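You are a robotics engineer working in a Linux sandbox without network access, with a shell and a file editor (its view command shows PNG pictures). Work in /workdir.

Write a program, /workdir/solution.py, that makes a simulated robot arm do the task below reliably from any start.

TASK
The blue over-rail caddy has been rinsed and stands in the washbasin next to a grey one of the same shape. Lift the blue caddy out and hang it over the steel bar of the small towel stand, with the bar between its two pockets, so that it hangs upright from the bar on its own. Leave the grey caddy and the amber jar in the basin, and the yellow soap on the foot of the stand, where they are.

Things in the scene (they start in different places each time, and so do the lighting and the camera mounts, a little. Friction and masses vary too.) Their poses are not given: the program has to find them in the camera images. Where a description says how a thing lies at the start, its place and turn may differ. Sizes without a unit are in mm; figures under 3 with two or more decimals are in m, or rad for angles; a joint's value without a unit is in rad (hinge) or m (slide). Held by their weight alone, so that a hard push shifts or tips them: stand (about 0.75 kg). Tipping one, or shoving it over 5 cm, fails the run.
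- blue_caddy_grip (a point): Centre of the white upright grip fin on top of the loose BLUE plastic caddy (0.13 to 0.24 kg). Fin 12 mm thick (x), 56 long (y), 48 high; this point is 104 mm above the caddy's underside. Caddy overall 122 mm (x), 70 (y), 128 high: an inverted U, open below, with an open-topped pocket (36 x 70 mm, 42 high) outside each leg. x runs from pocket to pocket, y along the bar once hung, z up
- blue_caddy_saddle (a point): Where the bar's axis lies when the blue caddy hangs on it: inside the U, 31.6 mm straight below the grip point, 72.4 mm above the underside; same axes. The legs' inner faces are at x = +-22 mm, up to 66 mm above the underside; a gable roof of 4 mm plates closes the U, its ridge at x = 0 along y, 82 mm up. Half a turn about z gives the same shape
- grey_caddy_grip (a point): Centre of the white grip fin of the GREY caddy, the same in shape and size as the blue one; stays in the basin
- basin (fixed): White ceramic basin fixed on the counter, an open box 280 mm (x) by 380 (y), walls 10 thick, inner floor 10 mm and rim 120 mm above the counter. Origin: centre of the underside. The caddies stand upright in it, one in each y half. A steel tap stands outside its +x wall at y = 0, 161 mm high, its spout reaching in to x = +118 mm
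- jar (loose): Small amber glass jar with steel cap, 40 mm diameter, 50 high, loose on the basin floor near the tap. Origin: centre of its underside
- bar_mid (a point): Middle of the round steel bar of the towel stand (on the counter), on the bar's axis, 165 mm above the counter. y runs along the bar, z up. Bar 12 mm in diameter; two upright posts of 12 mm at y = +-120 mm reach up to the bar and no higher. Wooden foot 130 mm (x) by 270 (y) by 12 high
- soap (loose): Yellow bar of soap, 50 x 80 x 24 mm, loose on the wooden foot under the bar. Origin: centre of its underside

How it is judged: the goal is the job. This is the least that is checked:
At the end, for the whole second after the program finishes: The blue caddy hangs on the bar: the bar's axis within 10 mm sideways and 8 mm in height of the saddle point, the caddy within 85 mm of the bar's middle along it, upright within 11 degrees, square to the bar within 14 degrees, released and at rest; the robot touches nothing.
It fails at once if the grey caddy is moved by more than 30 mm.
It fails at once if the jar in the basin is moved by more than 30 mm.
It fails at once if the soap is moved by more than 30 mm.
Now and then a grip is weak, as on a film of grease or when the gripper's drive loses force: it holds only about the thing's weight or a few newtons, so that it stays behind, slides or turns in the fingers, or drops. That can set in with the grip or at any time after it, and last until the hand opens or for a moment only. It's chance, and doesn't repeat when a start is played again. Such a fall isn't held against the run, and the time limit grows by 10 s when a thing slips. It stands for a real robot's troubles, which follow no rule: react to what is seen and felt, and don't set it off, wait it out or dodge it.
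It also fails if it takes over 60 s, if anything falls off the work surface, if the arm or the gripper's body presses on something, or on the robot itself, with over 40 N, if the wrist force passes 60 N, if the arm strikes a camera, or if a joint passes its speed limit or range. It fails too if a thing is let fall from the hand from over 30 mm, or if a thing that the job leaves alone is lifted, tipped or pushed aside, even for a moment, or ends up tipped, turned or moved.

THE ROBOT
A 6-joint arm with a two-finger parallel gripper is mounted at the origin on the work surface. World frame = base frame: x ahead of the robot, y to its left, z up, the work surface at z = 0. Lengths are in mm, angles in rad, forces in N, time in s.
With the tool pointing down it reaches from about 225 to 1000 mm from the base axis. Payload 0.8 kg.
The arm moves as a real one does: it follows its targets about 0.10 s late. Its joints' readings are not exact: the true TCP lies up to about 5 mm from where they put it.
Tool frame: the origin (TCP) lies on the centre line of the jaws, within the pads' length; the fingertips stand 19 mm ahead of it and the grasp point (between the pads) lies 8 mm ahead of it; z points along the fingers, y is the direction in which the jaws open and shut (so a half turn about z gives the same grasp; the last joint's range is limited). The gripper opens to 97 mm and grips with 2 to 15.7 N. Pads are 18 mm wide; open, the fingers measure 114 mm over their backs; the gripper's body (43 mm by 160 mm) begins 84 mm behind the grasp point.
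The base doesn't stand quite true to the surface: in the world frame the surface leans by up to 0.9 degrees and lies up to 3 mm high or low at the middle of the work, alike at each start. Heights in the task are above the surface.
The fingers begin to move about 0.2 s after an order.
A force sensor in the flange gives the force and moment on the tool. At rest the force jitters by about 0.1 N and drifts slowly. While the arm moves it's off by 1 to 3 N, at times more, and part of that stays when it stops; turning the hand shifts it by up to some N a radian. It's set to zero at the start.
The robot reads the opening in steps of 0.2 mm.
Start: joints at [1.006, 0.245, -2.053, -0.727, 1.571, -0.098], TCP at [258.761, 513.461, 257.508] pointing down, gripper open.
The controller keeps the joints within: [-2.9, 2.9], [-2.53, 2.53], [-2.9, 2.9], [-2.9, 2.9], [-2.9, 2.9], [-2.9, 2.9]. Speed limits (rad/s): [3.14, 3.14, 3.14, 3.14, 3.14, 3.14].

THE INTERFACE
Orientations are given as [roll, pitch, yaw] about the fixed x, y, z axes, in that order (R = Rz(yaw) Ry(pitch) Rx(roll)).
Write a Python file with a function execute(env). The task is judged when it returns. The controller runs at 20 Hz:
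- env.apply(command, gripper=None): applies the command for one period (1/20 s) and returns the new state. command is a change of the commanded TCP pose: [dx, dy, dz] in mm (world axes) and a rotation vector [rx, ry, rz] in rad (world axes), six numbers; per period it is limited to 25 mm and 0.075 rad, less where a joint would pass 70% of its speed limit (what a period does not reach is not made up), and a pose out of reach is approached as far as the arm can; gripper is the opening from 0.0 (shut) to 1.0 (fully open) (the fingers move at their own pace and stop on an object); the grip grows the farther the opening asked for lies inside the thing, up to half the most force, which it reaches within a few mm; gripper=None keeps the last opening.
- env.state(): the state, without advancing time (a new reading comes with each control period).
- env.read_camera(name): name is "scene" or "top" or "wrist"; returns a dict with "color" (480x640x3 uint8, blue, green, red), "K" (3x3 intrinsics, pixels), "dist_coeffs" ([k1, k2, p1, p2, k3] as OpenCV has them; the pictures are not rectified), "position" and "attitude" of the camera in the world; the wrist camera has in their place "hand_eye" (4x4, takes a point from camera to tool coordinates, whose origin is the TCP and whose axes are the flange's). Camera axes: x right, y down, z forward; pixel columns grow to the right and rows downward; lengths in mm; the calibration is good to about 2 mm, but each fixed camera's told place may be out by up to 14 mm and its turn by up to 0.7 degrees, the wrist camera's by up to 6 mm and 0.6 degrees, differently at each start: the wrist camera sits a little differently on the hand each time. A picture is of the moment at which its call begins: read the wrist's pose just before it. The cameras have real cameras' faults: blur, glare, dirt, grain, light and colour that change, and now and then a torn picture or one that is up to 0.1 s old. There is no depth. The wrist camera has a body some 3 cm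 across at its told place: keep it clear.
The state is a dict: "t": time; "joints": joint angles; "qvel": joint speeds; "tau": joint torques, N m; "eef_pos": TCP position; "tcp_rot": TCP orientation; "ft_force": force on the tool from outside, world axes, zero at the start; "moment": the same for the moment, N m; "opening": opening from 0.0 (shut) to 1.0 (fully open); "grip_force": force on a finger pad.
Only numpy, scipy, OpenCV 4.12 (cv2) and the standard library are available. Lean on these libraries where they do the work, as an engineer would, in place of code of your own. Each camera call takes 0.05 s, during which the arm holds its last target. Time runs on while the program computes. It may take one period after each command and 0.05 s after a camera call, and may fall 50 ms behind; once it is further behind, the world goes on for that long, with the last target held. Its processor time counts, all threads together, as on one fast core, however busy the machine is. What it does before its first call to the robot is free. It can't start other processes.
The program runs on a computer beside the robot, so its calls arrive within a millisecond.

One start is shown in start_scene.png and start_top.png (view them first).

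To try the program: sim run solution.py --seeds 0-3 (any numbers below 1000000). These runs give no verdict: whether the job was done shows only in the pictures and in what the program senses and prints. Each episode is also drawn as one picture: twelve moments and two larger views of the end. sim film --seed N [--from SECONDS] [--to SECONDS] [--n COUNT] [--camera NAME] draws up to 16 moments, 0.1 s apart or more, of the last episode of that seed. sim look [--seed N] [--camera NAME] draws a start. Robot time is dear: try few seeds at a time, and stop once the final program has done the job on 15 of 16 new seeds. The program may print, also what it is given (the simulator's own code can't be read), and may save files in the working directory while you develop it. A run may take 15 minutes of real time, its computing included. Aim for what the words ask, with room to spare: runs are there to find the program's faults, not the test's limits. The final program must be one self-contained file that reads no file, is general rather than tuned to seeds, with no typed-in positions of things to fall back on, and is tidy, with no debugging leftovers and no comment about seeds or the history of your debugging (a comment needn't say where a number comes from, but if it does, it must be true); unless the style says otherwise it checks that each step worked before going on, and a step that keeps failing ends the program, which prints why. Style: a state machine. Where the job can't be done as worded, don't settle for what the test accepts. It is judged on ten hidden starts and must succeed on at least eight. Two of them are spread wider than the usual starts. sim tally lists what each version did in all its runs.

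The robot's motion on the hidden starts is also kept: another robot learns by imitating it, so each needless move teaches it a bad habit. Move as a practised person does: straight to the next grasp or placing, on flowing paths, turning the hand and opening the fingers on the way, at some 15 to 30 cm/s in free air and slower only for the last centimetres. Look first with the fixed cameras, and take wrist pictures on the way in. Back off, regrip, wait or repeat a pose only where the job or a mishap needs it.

View /workdir/start_scene.png

View /workdir/start_top.png

```bash
cd /workdir; ls -la; sim --help; sim run --help; sim look --help; sim film --help; nproc; python3 -V
```

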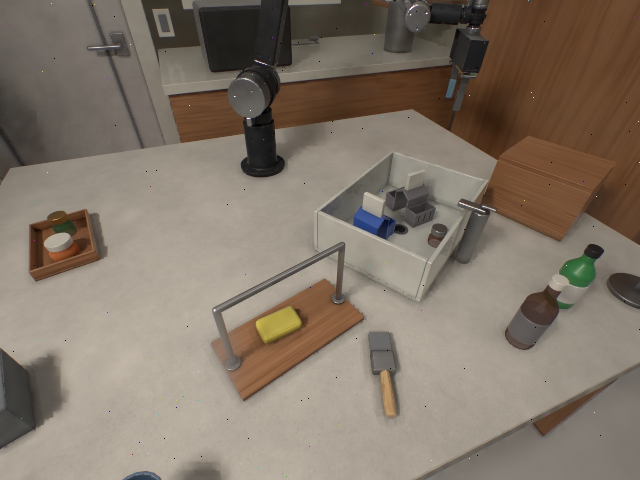

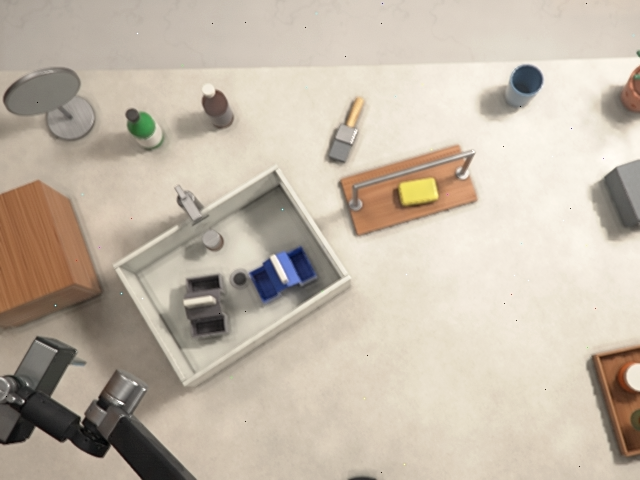

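```text
total 676
drwxr-xr-x  3 agent agent   4096 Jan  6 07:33 .
drwxr-xr-x 23 root  root    4096 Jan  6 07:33 ..
drwxr-xr-x  2 agent agent   4096 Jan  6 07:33 pics
-rw-r--r--  1 agent agent 311020 Jan  1  1970 start_scene.png
-rw-r--r--  1 agent agent 365051 Jan  1  1970 start_top.png
usage: sim [-h] {run,look,film,tally} ...

positional arguments:
  {run,look,film,tally}

options:
  -h, --help            show this help message and exit
usage: sim run [-h] [--seeds SEEDS] [--film] program

positional arguments:
  program

options:
  -h, --help     show this help message and exit
  --seeds SEEDS
  --film
usage: sim look [-h] [--seed SEED] [--camera CAMERA]

options:
  -h, --help       show this help message and exit
  --seed SEED
  --camera CAMERA
usage: sim film [-h] [--seed SEED] [--from START] [--to STOP] [--n N]
                [--camera CAMERA]

options:
  -h, --help       show this help message and exit
  --seed SEED
  --from START
  --to STOP
  --n N
  --camera CAMERA
4
Python 3.13.15
```

```bash
cd /workdir; for s in 0 1 2 3 4 5; do for c in top scene; do sim look --seed $s --camera $c; done; done; sim look --seed 0 --camera wrist; ls pics; python3 -c "import cv2,scipy,numpy;print(cv2.__version__,scipy.__version__,numpy.__version__)"; python3 -c "import matplotlib"
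```

```text
picture: /workdir/pics/look_1.png
picture: /workdir/pics/look_2.png
picture: /workdir/pics/look_3.png
picture: /workdir/pics/look_4.png
picture: /workdir/pics/look_5.png
picture: /workdir/pics/look_6.png
picture: /workdir/pics/look_7.png
picture: /workdir/pics/look_8.png
picture: /workdir/pics/look_9.png
picture: /workdir/pics/look_10.png
picture: /workdir/pics/look_11.png
picture: /workdir/pics/look_12.png
picture: /workdir/pics/look_13.png
look_1.png
look_10.png
look_11.png
look_12.png
look_13.png
look_2.png
look_3.png
look_4.png
look_5.png
look_6.png
look_7.png
look_8.png
look_9.png
4.12.0 1.16.1 2.3.5
Traceback (most recent call last):
  File "<string>", line 1, in <module>
    import matplotlib
ModuleNotFoundError: No module named 'matplotlib'
```

```bash
cd /workdir; python3 -c "
import cv2,numpy as np
im=[cv2.imread(f'pics/look_{i}.png') for i in range(1,14)]
print([i.shape for i in im])
cv2.imwrite('a.png',np.vstack([np.hstack(im[0:6:2]),np.hstack(im[1:6:2])]))
cv2.imwrite('b.png',np.vstack([np.hstack(im[6:12:2]),np.hstack(im[7:12:2])]))
"
```

View /workdir/a.png

View /workdir/b.png

View /workdir/pics/look_13.png

```text
[(480, 640, 3), (480, 640, 3), (480, 640, 3), (480, 640, 3), (480, 640, 3), (480, 640, 3), (480, 640, 3), (480, 640, 3), (480, 640, 3), (480, 640, 3), (480, 640, 3), (480, 640, 3), (480, 640, 3)]
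```

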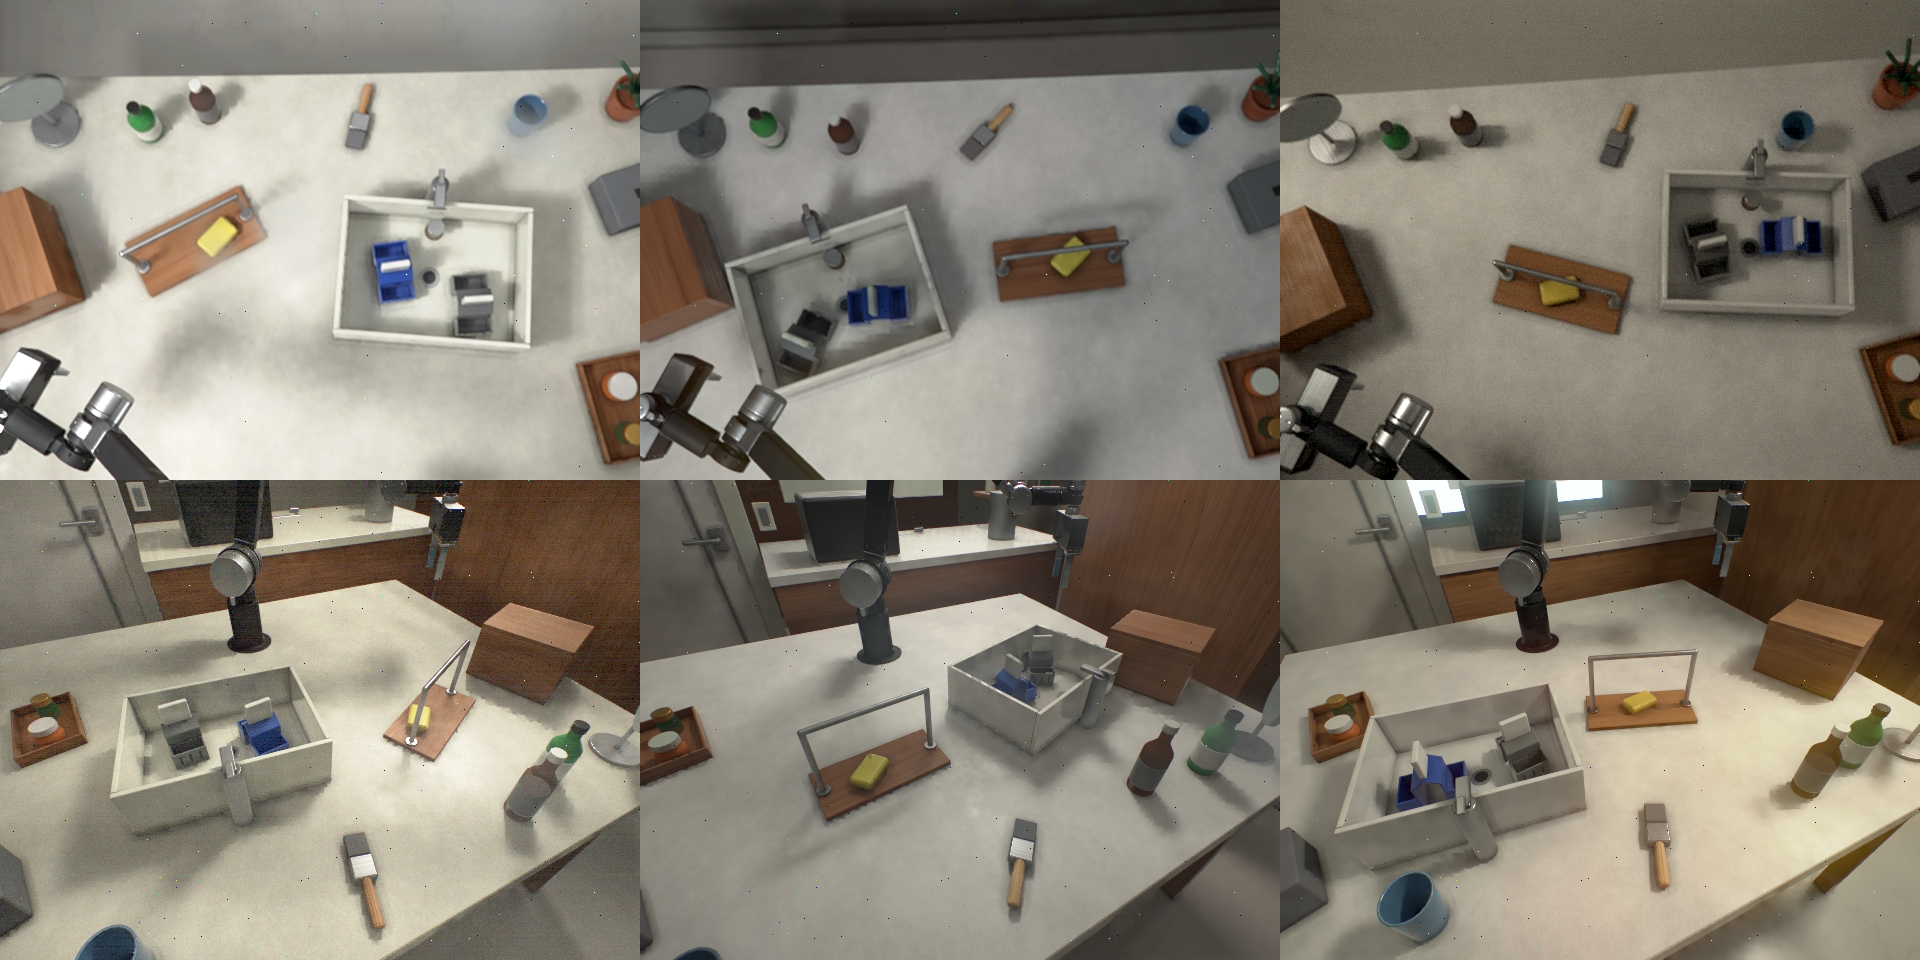

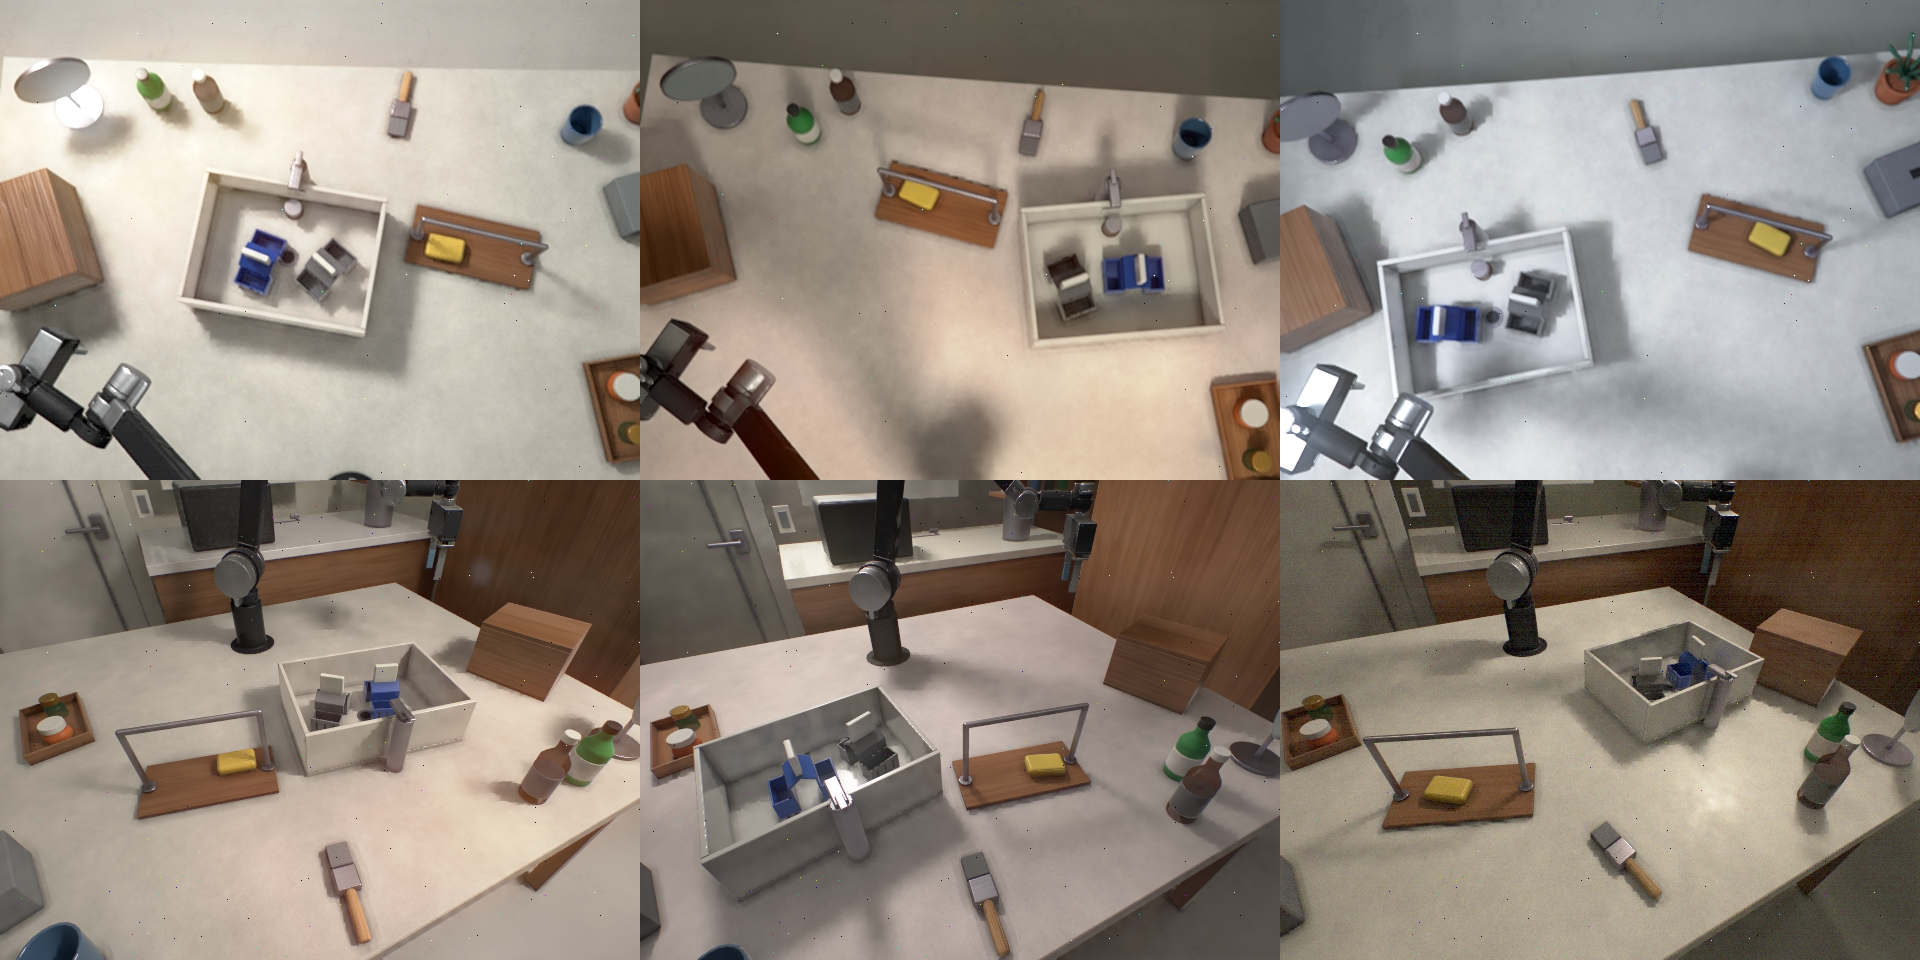

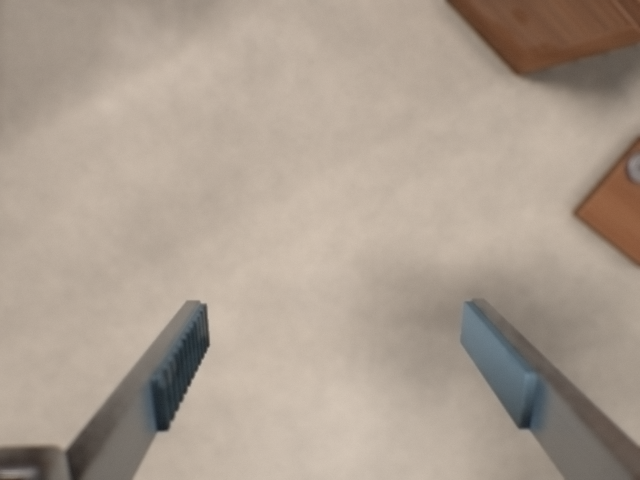

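```bash
cd /workdir; mkdir -p data; cat > grab.py <<'E'
import pickle,numpy as np,os
def execute(env):
    s=env.state()
    d={'state':s}
    for c in ['top','scene','wrist']:
        d[c]=env.read_camera(c)
    n=len([f for f in os.listdir('/workdir/data') if f.startswith('start')])
    key=int(d['top']['color'].sum())
    pickle.dump(d,open(f'/workdir/data/start_{key}.pkl','wb'))
    np.set_printoptions(precision=3,suppress=True)
    print(key,s)
    for c in ['top','scene','wrist']:
        print(c,{k:v for k,v in d[c].items() if k!='color'})
E
time sim run grab.py --seeds 0-1; ls data pics
```

```text
seed 0: ran (1.45 s)
  peaks (forces smoothed over 0.04 s; joint_speed as a share of its limit): {'wrist_N': 0.01, 'joint_speed': 0.0}
  printed:
    157788987 {'t': 0.0, 'joints': array([ 1.006,  0.246, -2.053, -0.726,  1.571, -0.098]), 'qvel': array([ 0.001, -0.   , -0.002,  0.001, -0.   , -0.   ]), 'tau': array([ -0.085, -18.24 ,   8.043,  -1.512,  -0.006,   0.008]), 'eef_pos': array([258.505, 513.061, 256.731]), 'tcp_rot': array([-3.141,  0.002,  1.104]), 'ft_force': array([0., 0., 0.]), 'moment': array([-0., -0.,  0.]), 'grip_force': 0.0, 'opening': 1.000890637945319}
    top {'K': array([[760.6,   0. , 347.9],
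           [  0. , 760.6, 228.9],
           [  0. ,   0. ,   1. ]]), 'dist_coeffs': array([0.087, 0.   , 0.   , 0.   , 0.   ]), 'position': array([ 282.321,    4.238, 1613.038]), 'attitude': array([-2.945, -0.006, -1.597])}
    scene {'K': array([[332.178,   0.   , 319.5  ],
           [  0.   , 332.178, 239.5  ],
           [  0.   ,   0.   ,   1.   ]]), 'dist_coeffs': array([ 0.001, -0.   ,  0.   ,  0.   ,  0.   ]), 'position': array([1030.068, -217.264,  571.374]), 'attitude': array([-2.291,  0.005,  1.13 ])}
    wrist {'K': array([[430.72 ,   0.   , 319.5  ],
           [  0.   , 431.667, 239.5  ],
           [  0.   ,   0.   ,   1.   ]]), 'dist_coeffs': array([-0.06,  0.06,  0.  ,  0.  ,  0.  ]), 'hand_eye': array([[   0.   ,   -0.968,   -0.252,   68.5  ],
           [   1.   ,    0.   ,   -0.   ,   -3.542],
           [   0.   ,   -0.252,    0.968, -134.803],
           [   0.   ,    0.   ,    0.   ,    1.   ]])}
seed 1: ran (1.45 s)
  peaks (forces smoothed over 0.04 s; joint_speed as a share of its limit): {'wrist_N': 0.01, 'joint_speed': 0.0}
  printed:
    104719062 {'t': 0.0, 'joints': array([ 1.006,  0.246, -2.053, -0.726,  1.571, -0.098]), 'qvel': array([-0.   ,  0.   , -0.002,  0.001,  0.002,  0.001]), 'tau': array([ -0.081, -18.266,   8.053,  -1.509,   0.016,   0.019]), 'eef_pos': array([258.501, 513.06 , 256.725]), 'tcp_rot': array([-3.141,  0.002,  1.104]), 'ft_force': array([0., 0., 0.]), 'moment': array([0.005, 0.003, 0.002]), 'grip_force': 0.0, 'opening': 1.000890637945319}
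    top {'K': array([[760.6,   0. , 347.9],
           [  0. , 760.6, 228.9],
           [  0. ,   0. ,   1. ]]), 'dist_coeffs': array([0.087, 0.   , 0.   , 0.   , 0.   ]), 'position': array([ 255.074,   17.956, 1627.912]), 'attitude': array([-2.939,  0.006, -1.606])}
    scene {'K': array([[332.178,   0.   , 319.5  ],
           [  0.   , 332.178, 239.5  ],
           [  0.   ,   0.   ,   1.   ]]), 'dist_coeffs': array([ 0.001, -0.   ,  0.   ,  0.   ,  0.   ]), 'position': array([1035.848, -236.73 ,  525.438]), 'attitude': array([-2.243,  0.001,  1.086])}
    wrist {'K': array([[430.72 ,   0.   , 319.5  ],
           [  0.   , 431.667, 239.5  ],
           [  0.   ,   0.   ,   1.   ]]), 'dist_coeffs': array([-0.06,  0.06,  0.  ,  0.  ,  0.  ]), 'hand_eye': array([[   0.   ,   -0.968,   -0.252,   68.5  ],
           [   1.   ,    0.   ,   -0.   ,   -3.535],
           [   0.   ,   -0.252,    0.968, -134.8  ],
           [   0.   ,    0.   ,    0.   ,    1.   ]])}
2 run
data:
start_104719062.pkl
start_157788987.pkl

pics:
look_1.png
look_10.png
look_11.png
look_12.png
look_13.png
look_2.png
look_3.png
look_4.png
look_5.png
look_6.png
look_7.png
look_8.png
look_9.png

real	0m3.221s
user	0m0.025s
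sys	0m0.013s
```

```bash
cd /workdir; mkdir -p looks; time (for s in $(seq 0 47); do for c in top wrist; do p=$(sim look --seed $s --camera $c | awk '{print $2}'); mv $p looks/${c}_$s.png; done; done); python3 -c "
import cv2,numpy as np
im=[cv2.resize(cv2.imread(f'looks/top_{i}.png'),None,fx=.5,fy=.5,interpolation=cv2.INTER_AREA) for i in range(6,42)]
cv2.imwrite('a.png',np.vstack([np.hstack(im[i:i+6]) for i in range(0,36,6)]))
im=[cv2.imread(f'looks/wrist_{i}.png')[250:] for i in range(0,18)]
cv2.imwrite('b.png',np.vstack([np.hstack(im[i:i+3]) for i in range(0,18,3)]))
"
```

View /workdir/a.png

View /workdir/b.png

```text

real	2m10.265s
user	0m2.768s
sys	0m0.758s
```

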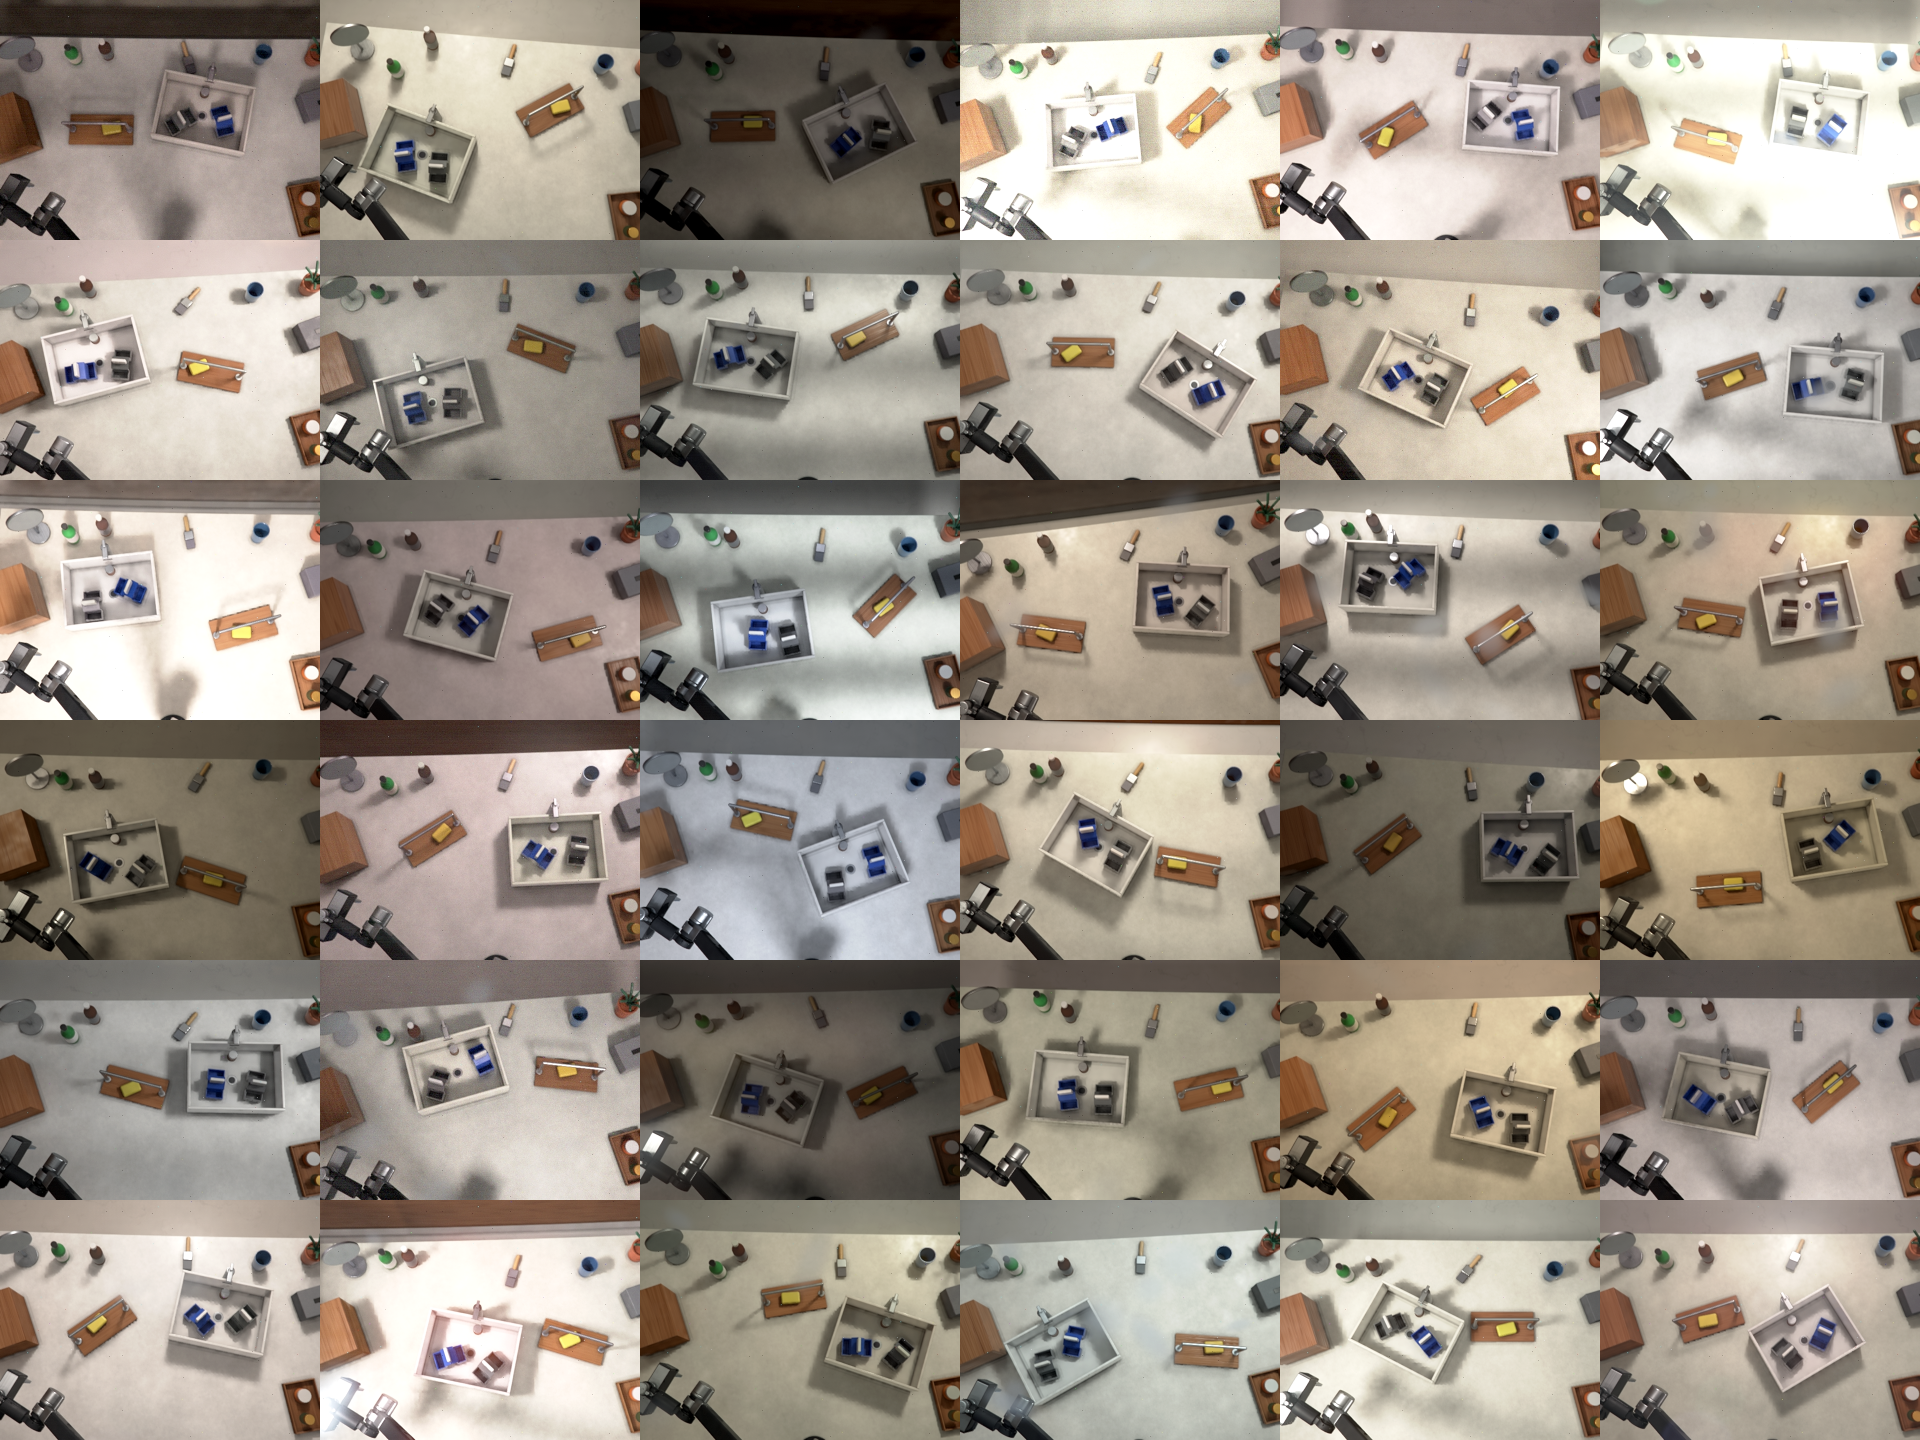

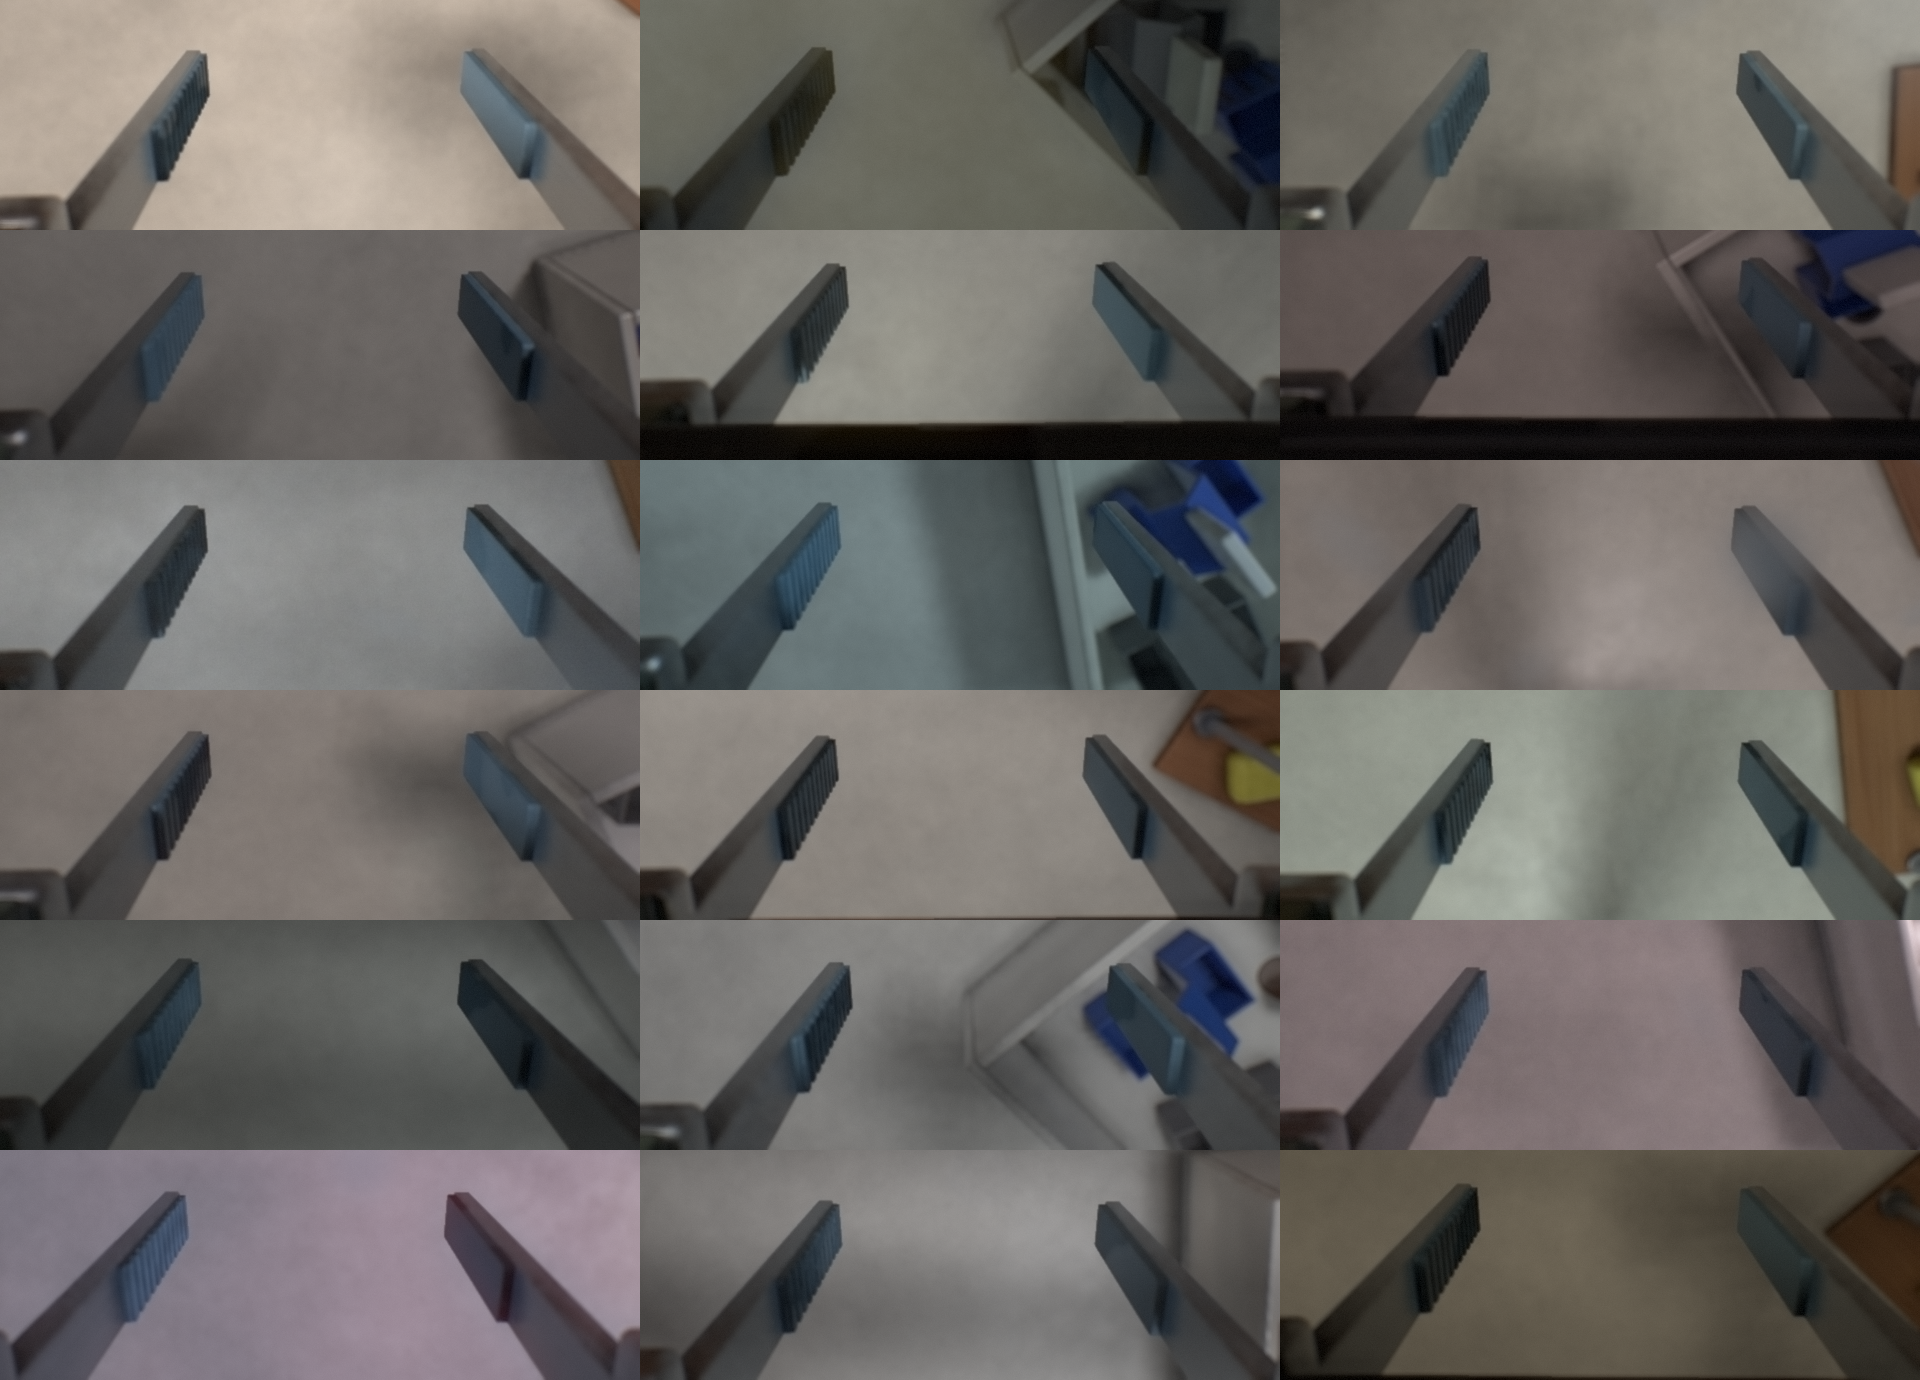

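```bash
cd /workdir; cat > t1.py <<'E'
import cv2,numpy as np,pickle
d=pickle.load(open('data/start_157788987.pkl','rb'))['wrist']
K,D,H=d['K'],d['dist_coeffs'],d['hand_eye']
print(H)
def proj(P):
    Hi=np.linalg.inv(H);P=np.array(P,float)@Hi[:3,:3].T+Hi[:3,3]
    return cv2.projectPoints(P,np.zeros(3),np.zeros(3),K,D)[0][:,0]
print(proj([[9,48.5,19],[-9,48.5,19],[9,-48.5,19],[-9,-48.5,19],[9,57,19],[9,-57,19]]))
G=[]
for i in range(48):
    im=cv2.GaussianBlur(cv2.imread(f'looks/wrist_{i}.png').astype(np.float32),(0,0),1)
    l=np.log(im+10)
    g=np.sqrt((cv2.Sobel(l,-1,1,0)**2+cv2.Sobel(l,-1,0,1)**2).sum(2)); G.append((np.minimum(g,.8),im))
out=[]
for (x0,x1) in[(130,230),(440,540)]:
  T=G[0][0][285:400,x0:x1];S=[]
  for g,im in G:
    r=cv2.matchTemplate(g[255:430,x0-35:x1+35],T,cv2.TM_CCOEFF_NORMED);_,m,_,(x,y)=cv2.minMaxLoc(r);S.append((x-35,y-30,m))
  S=np.array(S);print(S.mean(0),S.std(0),S.min(0),S.max(0))
  mu=S.mean(0)
  out.append(np.mean([cv2.warpAffine(im/im.mean()*130,np.float32([[1,0,mu[0]-s[0]],[0,1,mu[1]-s[1]]]),(640,480),borderMode=cv2.BORDER_REPLICATE) for (g,im),s in zip(G,S)],0))
M=np.hstack([out[0][:,:320],out[1][:,320:]]).clip(0,255).astype(np.uint8)
cv2.imwrite('meanfinger.png',M)
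B=cv2.resize(M,None,fx=3,fy=3,interpolation=cv2.INTER_CUBIC)
for sy in(1,-1):
  for p in proj([[x,sy*y,z] for x in(9,-9) for y in(48.5,51,57) for z in (19,-17)]): cv2.circle(B,tuple(((p+.5)*3).astype(int)),3,(0,0,255),-1)
cv2.imwrite('a.png',B[780:])
E
python3 t1.py
```

View /workdir/a.png

```text
[[ 4.06202621e-05 -9.67658994e-01 -2.52261908e-01  6.85004616e+01]
 [ 9.99999925e-01  1.36720127e-04 -3.63424675e-04 -3.54197912e+00]
 [ 3.86160435e-04 -2.52261874e-01  9.67658926e-01 -1.34803082e+02]
 [ 0.00000000e+00  0.00000000e+00  0.00000000e+00  1.00000000e+00]]
[[455.64480937 288.69579216]
 [451.80551063 331.63971167]
 [202.04205895 288.71246248]
 [205.36727433 331.68905795]
 [477.60760881 288.62136025]
 [180.01792997 288.63499343]]
[ -5.89583333 -11.27083333   0.73967823] [6.38435452 8.16430132 0.0802147 ] [-21.         -29.           0.58668631] [6. 1. 1.]
[-6.5        -6.35416667  0.69418698] [6.86779926 8.76187191 0.13659332] [-20.         -24.           0.29625031] [ 9. 23.  1.]
```

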